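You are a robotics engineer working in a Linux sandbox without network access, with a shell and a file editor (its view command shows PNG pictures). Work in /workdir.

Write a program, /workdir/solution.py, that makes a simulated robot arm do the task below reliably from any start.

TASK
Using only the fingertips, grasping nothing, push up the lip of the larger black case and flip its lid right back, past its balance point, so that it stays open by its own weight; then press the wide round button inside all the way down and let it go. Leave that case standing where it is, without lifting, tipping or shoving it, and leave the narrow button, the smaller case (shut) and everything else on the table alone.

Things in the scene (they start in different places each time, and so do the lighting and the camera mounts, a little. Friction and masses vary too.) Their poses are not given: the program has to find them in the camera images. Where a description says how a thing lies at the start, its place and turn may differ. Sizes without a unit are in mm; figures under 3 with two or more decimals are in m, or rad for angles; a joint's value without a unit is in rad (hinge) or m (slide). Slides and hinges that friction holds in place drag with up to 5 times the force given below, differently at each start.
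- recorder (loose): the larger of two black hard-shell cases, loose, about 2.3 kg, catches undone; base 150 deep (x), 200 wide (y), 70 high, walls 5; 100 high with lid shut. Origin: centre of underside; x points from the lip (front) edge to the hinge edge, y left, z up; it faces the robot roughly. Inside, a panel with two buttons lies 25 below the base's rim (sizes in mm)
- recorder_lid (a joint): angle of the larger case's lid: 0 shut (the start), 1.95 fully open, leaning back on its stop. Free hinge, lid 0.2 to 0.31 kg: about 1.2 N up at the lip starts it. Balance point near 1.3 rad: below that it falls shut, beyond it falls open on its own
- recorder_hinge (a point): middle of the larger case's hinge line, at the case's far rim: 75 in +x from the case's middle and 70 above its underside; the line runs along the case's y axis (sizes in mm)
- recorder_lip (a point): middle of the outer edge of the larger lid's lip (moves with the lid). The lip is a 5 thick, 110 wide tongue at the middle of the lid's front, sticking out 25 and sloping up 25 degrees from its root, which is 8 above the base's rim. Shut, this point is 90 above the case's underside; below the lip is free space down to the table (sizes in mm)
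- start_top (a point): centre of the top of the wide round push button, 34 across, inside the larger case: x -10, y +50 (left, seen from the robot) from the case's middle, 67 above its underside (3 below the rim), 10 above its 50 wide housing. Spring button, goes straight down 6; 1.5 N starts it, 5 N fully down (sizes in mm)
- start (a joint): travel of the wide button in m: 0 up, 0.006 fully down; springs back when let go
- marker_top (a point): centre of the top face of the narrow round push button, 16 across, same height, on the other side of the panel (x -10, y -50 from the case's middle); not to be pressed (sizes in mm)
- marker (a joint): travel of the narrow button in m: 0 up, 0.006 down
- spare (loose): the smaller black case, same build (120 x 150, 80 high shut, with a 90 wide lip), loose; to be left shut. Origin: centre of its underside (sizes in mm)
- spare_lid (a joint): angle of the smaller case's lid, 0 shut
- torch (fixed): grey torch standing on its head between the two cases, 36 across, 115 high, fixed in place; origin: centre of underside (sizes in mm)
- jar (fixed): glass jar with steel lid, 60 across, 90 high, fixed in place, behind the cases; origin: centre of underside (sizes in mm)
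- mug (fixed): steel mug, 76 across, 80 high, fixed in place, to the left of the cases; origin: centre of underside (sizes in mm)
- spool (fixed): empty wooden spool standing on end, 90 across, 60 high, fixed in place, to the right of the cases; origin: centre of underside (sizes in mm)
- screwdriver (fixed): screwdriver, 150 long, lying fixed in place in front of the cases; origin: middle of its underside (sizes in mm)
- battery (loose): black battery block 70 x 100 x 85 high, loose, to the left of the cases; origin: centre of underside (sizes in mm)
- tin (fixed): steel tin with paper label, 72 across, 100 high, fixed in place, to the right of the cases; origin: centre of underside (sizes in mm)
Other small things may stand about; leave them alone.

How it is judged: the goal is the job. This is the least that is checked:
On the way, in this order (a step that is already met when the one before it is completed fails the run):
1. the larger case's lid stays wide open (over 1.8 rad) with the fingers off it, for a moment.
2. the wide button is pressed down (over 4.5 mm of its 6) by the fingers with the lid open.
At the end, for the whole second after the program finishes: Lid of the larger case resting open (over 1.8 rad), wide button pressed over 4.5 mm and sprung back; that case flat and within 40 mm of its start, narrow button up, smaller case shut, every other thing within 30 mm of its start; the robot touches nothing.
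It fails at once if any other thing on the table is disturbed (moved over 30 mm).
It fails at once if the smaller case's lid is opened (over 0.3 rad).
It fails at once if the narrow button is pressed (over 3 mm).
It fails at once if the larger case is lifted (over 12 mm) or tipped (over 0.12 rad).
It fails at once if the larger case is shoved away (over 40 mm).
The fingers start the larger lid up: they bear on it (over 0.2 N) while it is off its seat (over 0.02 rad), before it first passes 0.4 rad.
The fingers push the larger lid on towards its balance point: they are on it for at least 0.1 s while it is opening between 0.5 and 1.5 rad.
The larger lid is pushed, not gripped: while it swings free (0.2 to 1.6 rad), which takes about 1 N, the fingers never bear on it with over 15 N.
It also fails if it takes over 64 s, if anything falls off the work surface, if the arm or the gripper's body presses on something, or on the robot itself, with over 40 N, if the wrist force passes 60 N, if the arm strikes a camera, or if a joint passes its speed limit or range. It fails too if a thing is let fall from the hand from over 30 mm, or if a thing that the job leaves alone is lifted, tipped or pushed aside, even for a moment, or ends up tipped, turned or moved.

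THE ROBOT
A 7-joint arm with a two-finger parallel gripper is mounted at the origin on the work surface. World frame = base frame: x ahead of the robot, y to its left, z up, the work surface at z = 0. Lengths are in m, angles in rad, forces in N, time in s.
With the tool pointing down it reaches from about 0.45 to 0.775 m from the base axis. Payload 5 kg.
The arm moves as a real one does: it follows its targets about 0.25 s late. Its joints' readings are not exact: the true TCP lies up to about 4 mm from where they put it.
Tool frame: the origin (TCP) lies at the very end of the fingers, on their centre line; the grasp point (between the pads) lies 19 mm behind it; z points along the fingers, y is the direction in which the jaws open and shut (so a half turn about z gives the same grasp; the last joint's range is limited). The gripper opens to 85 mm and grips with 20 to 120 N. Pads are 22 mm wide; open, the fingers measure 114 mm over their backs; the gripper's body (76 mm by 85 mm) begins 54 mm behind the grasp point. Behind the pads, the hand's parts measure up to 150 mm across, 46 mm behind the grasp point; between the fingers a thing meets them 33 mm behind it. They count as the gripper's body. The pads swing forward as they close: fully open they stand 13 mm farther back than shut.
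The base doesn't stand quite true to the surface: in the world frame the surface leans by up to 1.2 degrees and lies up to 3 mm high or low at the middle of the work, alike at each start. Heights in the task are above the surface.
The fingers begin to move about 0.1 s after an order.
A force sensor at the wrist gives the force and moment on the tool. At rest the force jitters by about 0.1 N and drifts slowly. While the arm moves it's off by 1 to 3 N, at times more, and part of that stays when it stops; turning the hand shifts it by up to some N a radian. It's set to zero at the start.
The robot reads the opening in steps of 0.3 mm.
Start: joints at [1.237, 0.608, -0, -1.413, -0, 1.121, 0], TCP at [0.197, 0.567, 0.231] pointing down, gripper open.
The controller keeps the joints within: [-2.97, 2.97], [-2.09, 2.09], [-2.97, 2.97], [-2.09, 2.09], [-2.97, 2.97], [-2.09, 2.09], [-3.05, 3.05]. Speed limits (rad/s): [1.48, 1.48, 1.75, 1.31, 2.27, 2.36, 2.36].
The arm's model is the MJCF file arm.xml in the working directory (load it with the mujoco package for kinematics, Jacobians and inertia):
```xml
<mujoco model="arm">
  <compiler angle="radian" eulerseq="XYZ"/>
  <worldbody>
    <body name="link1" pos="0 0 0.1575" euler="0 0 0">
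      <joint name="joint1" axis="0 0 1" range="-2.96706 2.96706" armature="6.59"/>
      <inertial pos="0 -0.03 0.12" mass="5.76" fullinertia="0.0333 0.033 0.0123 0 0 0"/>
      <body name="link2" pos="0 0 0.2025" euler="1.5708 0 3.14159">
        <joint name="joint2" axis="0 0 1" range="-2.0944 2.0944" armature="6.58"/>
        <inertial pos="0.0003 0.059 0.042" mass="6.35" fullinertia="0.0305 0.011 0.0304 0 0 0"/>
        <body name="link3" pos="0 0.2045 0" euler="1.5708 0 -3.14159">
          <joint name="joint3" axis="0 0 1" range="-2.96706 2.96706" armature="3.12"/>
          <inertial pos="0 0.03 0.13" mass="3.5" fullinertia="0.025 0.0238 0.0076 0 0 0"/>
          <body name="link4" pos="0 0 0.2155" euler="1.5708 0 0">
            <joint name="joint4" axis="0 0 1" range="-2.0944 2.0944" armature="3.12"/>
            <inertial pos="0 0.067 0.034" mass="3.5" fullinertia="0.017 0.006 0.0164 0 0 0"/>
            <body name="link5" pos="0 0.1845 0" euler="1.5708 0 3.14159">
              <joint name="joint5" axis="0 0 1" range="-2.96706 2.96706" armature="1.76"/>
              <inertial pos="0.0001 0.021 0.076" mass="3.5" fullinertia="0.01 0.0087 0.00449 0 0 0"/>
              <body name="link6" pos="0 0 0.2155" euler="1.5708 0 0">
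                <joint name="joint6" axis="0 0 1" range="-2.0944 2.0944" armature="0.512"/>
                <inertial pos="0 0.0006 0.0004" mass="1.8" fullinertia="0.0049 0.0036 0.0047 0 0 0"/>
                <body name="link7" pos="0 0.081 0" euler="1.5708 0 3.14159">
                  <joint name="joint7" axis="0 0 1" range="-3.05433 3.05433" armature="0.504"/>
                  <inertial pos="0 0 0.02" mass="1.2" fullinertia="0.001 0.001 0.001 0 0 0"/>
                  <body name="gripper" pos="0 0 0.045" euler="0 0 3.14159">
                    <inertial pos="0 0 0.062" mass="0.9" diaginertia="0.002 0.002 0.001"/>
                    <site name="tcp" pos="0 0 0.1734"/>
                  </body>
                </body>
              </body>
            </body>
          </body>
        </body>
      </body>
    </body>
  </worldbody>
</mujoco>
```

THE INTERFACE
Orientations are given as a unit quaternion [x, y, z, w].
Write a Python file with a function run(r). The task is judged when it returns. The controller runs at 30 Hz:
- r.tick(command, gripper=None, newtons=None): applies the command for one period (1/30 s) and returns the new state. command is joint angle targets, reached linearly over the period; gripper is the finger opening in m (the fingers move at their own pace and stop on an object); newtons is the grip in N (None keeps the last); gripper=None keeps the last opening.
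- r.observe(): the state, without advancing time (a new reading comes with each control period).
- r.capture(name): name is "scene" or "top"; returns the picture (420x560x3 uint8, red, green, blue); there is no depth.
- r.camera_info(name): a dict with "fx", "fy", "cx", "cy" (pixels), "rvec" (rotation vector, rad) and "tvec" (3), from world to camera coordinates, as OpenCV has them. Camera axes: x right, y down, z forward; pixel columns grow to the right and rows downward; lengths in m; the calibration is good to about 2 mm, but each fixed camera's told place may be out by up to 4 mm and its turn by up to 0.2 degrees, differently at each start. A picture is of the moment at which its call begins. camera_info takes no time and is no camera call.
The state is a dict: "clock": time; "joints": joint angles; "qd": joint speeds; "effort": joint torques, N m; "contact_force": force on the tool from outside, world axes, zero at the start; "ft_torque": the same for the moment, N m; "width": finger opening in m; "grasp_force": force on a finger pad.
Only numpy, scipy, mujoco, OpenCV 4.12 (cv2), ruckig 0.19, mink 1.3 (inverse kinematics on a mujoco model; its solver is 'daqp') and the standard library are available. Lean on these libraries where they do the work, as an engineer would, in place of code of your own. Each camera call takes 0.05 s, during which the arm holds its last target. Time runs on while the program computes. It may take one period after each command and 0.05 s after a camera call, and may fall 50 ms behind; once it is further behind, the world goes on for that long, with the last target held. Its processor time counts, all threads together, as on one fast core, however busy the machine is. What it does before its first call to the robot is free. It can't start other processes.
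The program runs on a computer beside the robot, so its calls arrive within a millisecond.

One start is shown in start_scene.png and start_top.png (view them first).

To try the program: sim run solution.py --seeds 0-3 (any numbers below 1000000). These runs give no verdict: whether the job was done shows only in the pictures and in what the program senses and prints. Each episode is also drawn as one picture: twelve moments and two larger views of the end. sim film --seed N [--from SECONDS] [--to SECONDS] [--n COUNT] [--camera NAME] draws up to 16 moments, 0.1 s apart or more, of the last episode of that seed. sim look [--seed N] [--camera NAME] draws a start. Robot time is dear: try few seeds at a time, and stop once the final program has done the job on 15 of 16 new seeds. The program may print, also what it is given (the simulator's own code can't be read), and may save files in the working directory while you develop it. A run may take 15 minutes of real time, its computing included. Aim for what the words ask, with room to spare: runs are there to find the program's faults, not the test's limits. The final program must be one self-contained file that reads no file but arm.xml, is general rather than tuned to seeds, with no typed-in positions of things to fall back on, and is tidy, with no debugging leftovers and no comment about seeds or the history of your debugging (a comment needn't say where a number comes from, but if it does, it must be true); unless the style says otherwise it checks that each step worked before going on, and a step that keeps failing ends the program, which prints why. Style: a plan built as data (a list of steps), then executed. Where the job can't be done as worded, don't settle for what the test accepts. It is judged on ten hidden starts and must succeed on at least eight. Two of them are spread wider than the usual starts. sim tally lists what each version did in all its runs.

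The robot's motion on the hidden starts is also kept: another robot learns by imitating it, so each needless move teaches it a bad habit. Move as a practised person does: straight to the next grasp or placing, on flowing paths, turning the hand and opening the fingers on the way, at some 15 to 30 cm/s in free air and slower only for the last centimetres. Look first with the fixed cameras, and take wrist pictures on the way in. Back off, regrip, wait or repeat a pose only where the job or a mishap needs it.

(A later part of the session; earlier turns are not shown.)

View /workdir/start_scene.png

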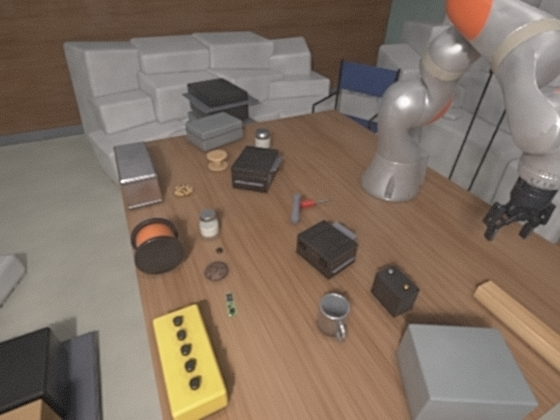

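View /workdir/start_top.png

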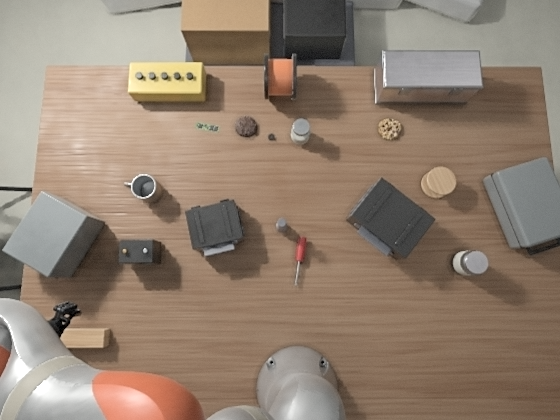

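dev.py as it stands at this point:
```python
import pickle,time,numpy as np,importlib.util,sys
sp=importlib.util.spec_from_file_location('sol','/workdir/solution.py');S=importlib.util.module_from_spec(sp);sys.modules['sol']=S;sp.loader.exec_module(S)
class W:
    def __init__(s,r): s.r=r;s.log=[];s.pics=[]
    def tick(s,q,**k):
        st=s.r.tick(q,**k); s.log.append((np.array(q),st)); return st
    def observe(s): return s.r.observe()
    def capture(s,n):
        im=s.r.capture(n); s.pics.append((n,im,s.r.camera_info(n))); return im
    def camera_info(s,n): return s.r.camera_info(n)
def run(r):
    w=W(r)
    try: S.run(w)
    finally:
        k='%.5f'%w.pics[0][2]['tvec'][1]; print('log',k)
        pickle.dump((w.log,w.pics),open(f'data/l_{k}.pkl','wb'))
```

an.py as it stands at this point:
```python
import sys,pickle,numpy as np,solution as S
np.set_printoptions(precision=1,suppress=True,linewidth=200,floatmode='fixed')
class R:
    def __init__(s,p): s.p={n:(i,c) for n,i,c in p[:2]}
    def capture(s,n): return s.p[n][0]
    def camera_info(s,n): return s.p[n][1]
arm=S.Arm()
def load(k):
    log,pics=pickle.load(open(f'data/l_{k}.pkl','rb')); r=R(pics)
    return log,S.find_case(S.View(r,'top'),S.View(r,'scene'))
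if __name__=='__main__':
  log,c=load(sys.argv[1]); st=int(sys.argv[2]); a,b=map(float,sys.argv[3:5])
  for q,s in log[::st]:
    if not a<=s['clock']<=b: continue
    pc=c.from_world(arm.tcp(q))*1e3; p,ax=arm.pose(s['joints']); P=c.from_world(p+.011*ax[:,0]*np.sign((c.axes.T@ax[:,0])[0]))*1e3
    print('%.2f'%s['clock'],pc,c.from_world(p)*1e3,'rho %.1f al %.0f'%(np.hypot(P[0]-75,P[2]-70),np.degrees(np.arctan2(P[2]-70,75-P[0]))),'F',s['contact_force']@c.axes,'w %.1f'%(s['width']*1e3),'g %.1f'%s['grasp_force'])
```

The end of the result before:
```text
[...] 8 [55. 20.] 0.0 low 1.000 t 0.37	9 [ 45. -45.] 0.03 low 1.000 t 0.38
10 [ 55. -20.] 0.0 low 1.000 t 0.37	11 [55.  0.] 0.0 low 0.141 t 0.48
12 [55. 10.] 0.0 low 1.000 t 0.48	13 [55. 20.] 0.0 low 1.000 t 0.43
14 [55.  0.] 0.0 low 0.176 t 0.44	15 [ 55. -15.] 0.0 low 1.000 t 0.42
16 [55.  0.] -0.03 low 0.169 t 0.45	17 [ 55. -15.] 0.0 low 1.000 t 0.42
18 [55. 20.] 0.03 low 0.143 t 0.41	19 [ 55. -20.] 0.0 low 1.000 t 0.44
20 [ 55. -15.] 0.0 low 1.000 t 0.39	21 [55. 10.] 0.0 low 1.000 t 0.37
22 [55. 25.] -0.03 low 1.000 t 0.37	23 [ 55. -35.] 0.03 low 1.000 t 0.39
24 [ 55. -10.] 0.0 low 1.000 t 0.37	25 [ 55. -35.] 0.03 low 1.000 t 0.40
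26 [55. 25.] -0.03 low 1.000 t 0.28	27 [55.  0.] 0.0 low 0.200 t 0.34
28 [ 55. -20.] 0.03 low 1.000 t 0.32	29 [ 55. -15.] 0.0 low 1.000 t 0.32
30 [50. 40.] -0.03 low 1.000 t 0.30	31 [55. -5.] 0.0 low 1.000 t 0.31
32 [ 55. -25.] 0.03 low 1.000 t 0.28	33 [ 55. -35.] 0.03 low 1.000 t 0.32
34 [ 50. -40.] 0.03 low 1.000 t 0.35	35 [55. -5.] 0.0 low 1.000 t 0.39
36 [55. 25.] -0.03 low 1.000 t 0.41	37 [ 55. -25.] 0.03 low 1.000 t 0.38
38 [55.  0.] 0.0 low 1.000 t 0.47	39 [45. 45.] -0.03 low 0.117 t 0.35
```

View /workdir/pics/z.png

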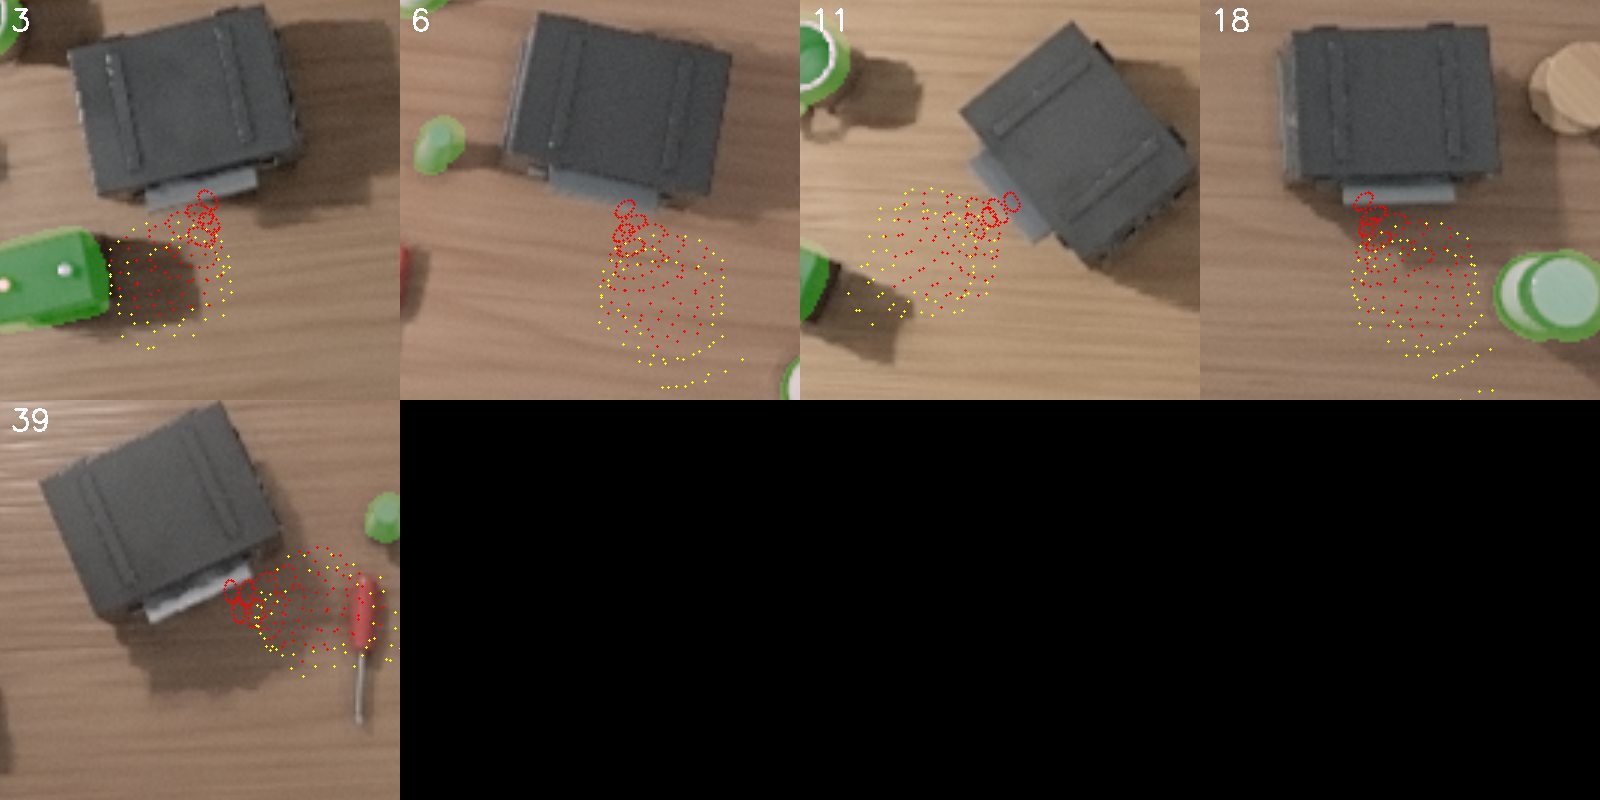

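```bash
cd /workdir; sim run dev.py --seeds 2,8; (cat dev.py; echo "S.PUSH_RADIUS=0.178") > devmiss.py;  sim run devmiss.py --seeds 5
```

```text
seed 2: ran (11.17 s, 0.18 s of it while the program computed)
  peaks (forces smoothed over 0.04 s; joint_speed as a share of its limit): {'wrist_N': 10.97, 'joint_speed': 0.54}
  printed:
    larger case at [0.506 0.292 0.001], turned 0.15 rad
    button pressed 6.1 mm, to its stop at 7.5 N
    done: the lid is open and the wide button has been pressed and let go
    log 0.55711
seed 8: ran (11.49 s, 0.17 s of it while the program computed)
  peaks (forces smoothed over 0.04 s; joint_speed as a share of its limit): {'wrist_N': 12.06, 'joint_speed': 0.57}
  printed:
    larger case at [ 0.492  0.273 -0.   ], turned 0.43 rad
    button pressed 6.4 mm, to its stop at 8.5 N
    done: the lid is open and the wide button has been pressed and let go
    log 0.55985
seed 2 drawn, picture: /workdir/pics/film_48_2.png
seed 8 drawn, picture: /workdir/pics/film_48_8.png
2 run
seed 5: ran (16.8 s, 0.25 s of it while the program computed)
  peaks (forces smoothed over 0.04 s; joint_speed as a share of its limit): {'wrist_N': 11.09, 'joint_speed': 0.6}
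  printed:
    larger case at [ 0.567 -0.227 -0.001], turned -0.09 rad
    not so: the lid rests on the fingers
    button pressed 5.9 mm, to its stop at 7.8 N
    done: the lid is open and the wide button has been pressed and let go
    log 0.54549
seed 5 drawn, picture: /workdir/pics/film_49_5.png
1 run
```

View /workdir/pics/film_49_5.png

```bash
cd /workdir; python an.py 0.55711 2 6.3 11; cat > summ.py <<'E'
import glob,os,sys,numpy as np
from an import *
for f in sorted(glob.glob('data/l_*.pkl'),key=os.path.getmtime)[-int(sys.argv[1]):]:
    log,c=load(f[7:-4]); P=np.array([c.from_world(arm.tcp(s['joints'])) for _,s in log]); g=np.array([s['grasp_force'] for _,s in log]); F=np.array([s['contact_force'] for _,s in log]); t=np.array([s['clock'] for _,s in log])
    btn=(np.hypot(P[:,0]+.01,P[:,1]-.05)<.004)&(P[:,2]<.1); lid=(g>.03)&~btn
    al=np.degrees(np.arctan2(P[:,2]-.07,.075-P[:,0]))
    k=np.where(btn&(g>.3))[0]
    print(f[7:-4],'first lid z %.0f'%(P[lid][0,2]*1e3),'last al %.0f'%al[lid][-1],'pad max %.1f'%g[lid].max(),'F max off button %.1f'%np.linalg.norm(F[~btn],axis=1).max(),'button dz %.1f'%(P[k[0],2]*1e3-67) if len(k) else '','start %.2f end %.1f'%(t[0],t[-1]))
E
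python summ.py 7
```

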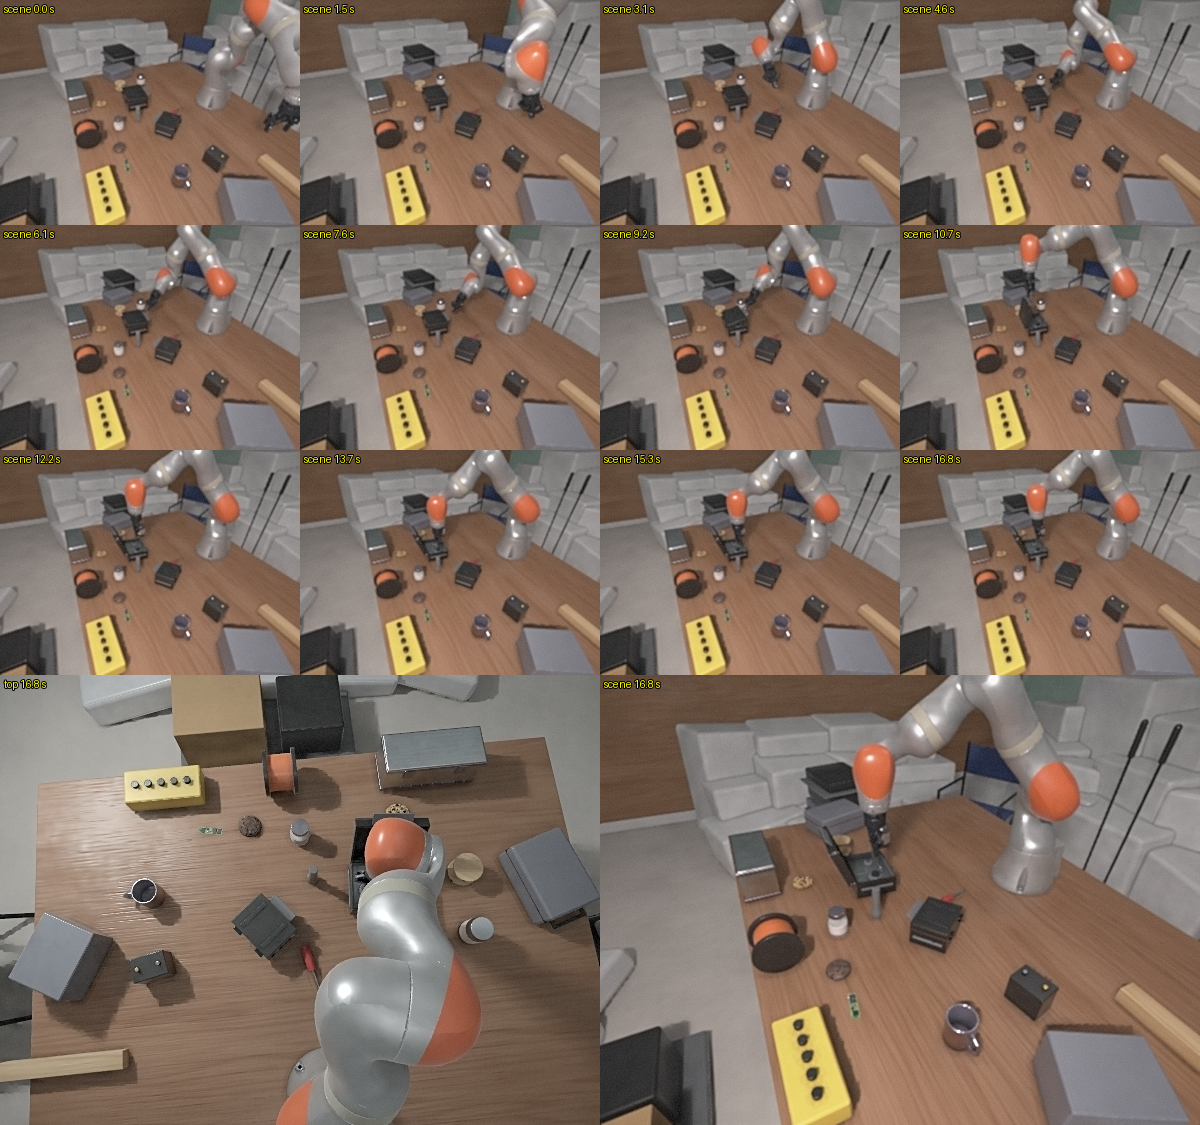

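```text
6.32 [  3.9  41.2 183.2] [ 33.9  22.9 214.3] rho 147.4 al 78 F [-0.4  0.5  1.1] w 1.1 g 0.0
6.38 [ -2.0  44.9 170.4] [ 25.6  28.4 206.5] rho 141.7 al 74 F [-0.6  0.8 -0.6] w 1.1 g 0.0
6.45 [ -6.0  47.5 157.2] [ 17.7  33.5 197.1] rho 135.3 al 70 F [1.1 0.1 1.9] w 1.1 g 0.0
6.52 [ -8.3  49.0 145.2] [ 10.7  38.0 186.5] rho 128.2 al 65 F [ 0.1 -0.6  0.5] w 1.1 g 0.0
6.58 [ -9.4  49.7 135.6] [  4.8  41.7 175.2] rho 120.7 al 61 F [ 0.4 -0.5 -0.9] w 1.1 g 0.0
6.65 [ -9.9  50.0 128.2] [  0.1  44.6 163.8] rho 113.5 al 56 F [-1.5 -0.6 -2.3] w 1.1 g 0.0
6.72 [-10.0  50.0 122.0] [ -3.3  46.6 153.1] rho 107.0 al 51 F [ 1.3  1.1 -2.2] w 1.1 g 0.0
6.83 [-10.0  50.0 115.9] [ -7.0  48.6 137.8] rho 98.1 al 44 F [ 0.8  0.2 -0.2] w 1.1 g 0.0
6.90 [-10.0  50.0 109.8] [ -8.1  49.2 131.2] rho 94.5 al 40 F [-0.4  0.1  0.7] w 1.1 g 0.0
6.97 [-10.0  50.0 103.7] [ -8.8  49.5 125.1] rho 91.2 al 37 F [-0.0 -0.0  0.1] w 1.1 g 0.0
7.03 [-10.0  50.0  97.5] [ -9.1  49.8 119.1] rho 88.1 al 34 F [-0.0  0.9  0.1] w 1.1 g 0.0
7.10 [-10.0  50.0  91.4] [ -9.5  49.9 113.1] rho 85.2 al 30 F [0.1 0.5 0.7] w 1.1 g 0.0
7.17 [-10.0  50.0  85.5] [ -9.6  49.9 107.0] rho 82.4 al 27 F [0.8 0.3 0.4] w 1.1 g 0.0
7.23 [-10.0  50.0  80.9] [ -9.7  50.0 101.0] rho 80.0 al 23 F [-0.2  0.1  0.7] w 1.1 g 0.0
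7.30 [-10.0  50.0  78.3] [-9.8 50.0 95.1] rho 78.0 al 19 F [ 0.4 -0.0  0.6] w 1.1 g 0.0
7.37 [-10.0  50.0  77.0] [-9.9 50.0 89.9] rho 76.5 al 15 F [-0.7  0.5 -0.1] w 1.1 g 0.0
7.43 [-10.0  50.0  75.9] [-9.9 50.0 85.6] rho 75.6 al 12 F [-0.3 -0.6  0.0] w 1.1 g 0.0
7.50 [-10.0  50.0  74.9] [-10.0  50.0  82.4] rho 75.0 al 9 F [ 0.3  0.1 -0.3] w 1.1 g 0.0
7.57 [-10.0  50.0  73.8] [-10.0  50.0  79.9] rho 74.6 al 8 F [0.1 0.1 0.4] w 1.1 g 0.0
7.63 [-10.0  50.0  72.7] [-10.0  50.0  77.9] rho 74.4 al 6 F [ 0.1 -0.1 -0.1] w 1.1 g 0.0
7.70 [-10.0  50.0  71.7] [-10.0  50.0  76.3] rho 74.3 al 5 F [ 0.0  0.5 -0.2] w 1.1 g 0.0
7.77 [-10.0  50.0  70.6] [-10.0  50.0  74.9] rho 74.2 al 4 F [-0.5  0.4 -0.2] w 1.1 g 0.0
7.83 [-10.0  50.0  69.5] [-10.0  50.0  73.6] rho 74.1 al 3 F [-0.5 -0.7 -0.1] w 1.1 g 0.0
7.90 [-10.0  50.0  68.5] [-10.0  50.0  72.5] rho 74.0 al 2 F [-1.0 -0.1  0.0] w 1.1 g 0.0
7.97 [-10.0  50.0  67.4] [-10.0  50.0  71.3] rho 74.0 al 1 F [-0.2 -0.2  0.4] w 1.1 g 0.0
8.03 [-10.0  50.0  66.3] [-10.0  50.0  70.2] rho 74.0 al 0 F [-0.2  0.3  0.6] w 1.1 g 0.0
8.10 [-10.0  50.0  65.3] [-10.0  50.0  69.1] rho 74.0 al -1 F [ 0.3 -0.1  1.1] w 1.1 g 0.0
8.17 [-10.0  50.0  64.2] [-10.0  50.0  68.0] rho 74.0 al -2 F [-0.0 -0.4  0.2] w 1.1 g 0.0
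8.23 [-10.0  50.0  63.1] [-10.0  50.0  67.0] rho 74.0 al -2 F [-0.4  0.2  1.9] w 1.1 g 0.8
8.30 [-10.0  50.0  62.1] [-10.0  50.0  65.9] rho 74.1 al -3 F [-0.8  0.4  2.5] w 1.1 g 1.1
8.37 [-10.0  50.0  61.9] [-10.0  50.0  64.8] rho 74.2 al -4 F [-1.1  0.1  2.9] w 1.1 g 1.4
8.43 [-10.0  50.0  61.7] [-10.0  50.0  63.9] rho 74.2 al -5 F [-0.9 -0.2  3.3] w 1.1 g 1.6
8.50 [-10.0  50.0  61.6] [-10.0  50.0  63.2] rho 74.3 al -5 F [-0.9 -0.3  3.5] w 1.1 g 1.8
8.57 [-10.0  50.0  61.4] [-10.0  50.0  62.7] rho 74.4 al -6 F [-1.1 -0.2  3.9] w 1.1 g 2.0
8.63 [-10.0  50.0  61.2] [-10.0  50.0  62.3] rho 74.4 al -6 F [-1.5 -0.3  4.1] w 1.1 g 2.1
8.70 [-10.0  50.0  61.1] [-10.0  50.0  62.0] rho 74.5 al -6 F [-1.4 -0.3  4.5] w 1.1 g 2.2
8.77 [-10.0  50.0  60.9] [-10.0  50.0  61.7] rho 74.5 al -6 F [-1.7 -0.2  4.4] w 1.1 g 2.3
8.83 [-10.0  50.0  60.7] [-10.0  50.0  61.5] rho 74.5 al -7 F [-1.7 -0.4  5.0] w 1.1 g 2.3
8.90 [-10.0  50.0  60.6] [-10.0  50.0  61.3] rho 74.5 al -7 F [-1.5 -0.0  4.7] w 1.1 g 2.4
8.97 [-10.0  50.0  60.4] [-10.0  50.0  61.2] rho 74.5 al -7 F [-2.3 -0.4  7.8] w 1.1 g 3.9
9.03 [-10.0  50.0  61.2] [-10.0  50.1  61.1] rho 74.5 al -7 F [-3.3 -0.6 11.0] w 1.1 g 5.6
9.10 [-10.0  50.0  61.8] [-10.0  50.1  61.1] rho 74.5 al -7 F [-2.9 -0.9 10.0] w 1.1 g 5.0
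9.17 [-10.0  50.0  64.2] [-10.0  50.0  61.2] rho 74.6 al -7 F [-2.3 -0.8  5.9] w 1.1 g 3.0
9.23 [-10.0  50.0  69.2] [-10.1  50.0  61.7] rho 74.5 al -6 F [-1.2 -0.2  4.0] w 1.1 g 2.3
9.30 [-10.0  50.0  76.8] [-10.1  50.0  63.0] rho 74.4 al -5 F [-0.5 -0.6  2.9] w 1.1 g 1.8
9.37 [-10.0  50.0  86.2] [-10.0  50.0  65.9] rho 74.2 al -3 F [0.1 0.2 1.2] w 1.1 g 1.0
9.43 [-10.0  50.0  96.1] [-10.1  50.0  70.4] rho 74.1 al 0 F [ 1.5  1.1 -0.2] w 1.1 g 0.0
9.50 [-10.0  50.0 106.1] [-10.0  50.0  76.7] rho 74.3 al 5 F [-0.2 -0.8 -1.6] w 1.1 g 0.0
9.57 [-10.0  50.0 115.5] [-9.9 50.1 84.2] rho 75.3 al 11 F [ 1.6 -0.5 -1.0] w 1.1 g 0.0
9.63 [-10.0  50.0 123.1] [-9.8 50.1 92.6] rho 77.2 al 17 F [-0.3 -1.3 -1.1] w 1.1 g 0.0
9.70 [-10.0  50.0 128.1] [ -9.8  50.2 101.2] rho 80.1 al 23 F [ 1.1 -1.4  0.5] w 1.1 g 0.0
9.77 [-10.0  50.0 130.5] [ -9.7  50.2 109.3] rho 83.5 al 28 F [ 0.1 -0.5 -0.4] w 1.1 g 0.0
9.83 [-10.0  50.0 131.1] [ -9.7  50.2 116.2] rho 87.0 al 32 F [ 0.5 -0.3  0.1] w 1.1 g 0.0
0.55872 first lid z 69 last al 79 pad max 0.6 F max off button 4.3 button dz -3.1 start 0.26 end 12.7
0.55623 first lid z 68 last al 80 pad max 0.8 F max off button 5.3 button dz -1.5 start 0.22 end 14.7
0.53996 first lid z 75 last al 81 pad max 0.7 F max off button 6.0 button dz -0.0 start 0.29 end 11.7
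0.54271 first lid z 70 last al 81 pad max 0.6 F max off button 4.5 button dz -1.1 start 0.24 end 11.8
0.55985 first lid z 73 last al 83 pad max 0.6 F max off button 4.2 button dz 1.0 start 0.31 end 10.2
0.55711 first lid z 66 last al 83 pad max 1.0 F max off button 4.6 button dz -0.0 start 0.32 end 9.9
0.54549 first lid z 78 last al 83 pad max 0.5 F max off button 4.9 button dz -2.7 start 0.30 end 15.5
```

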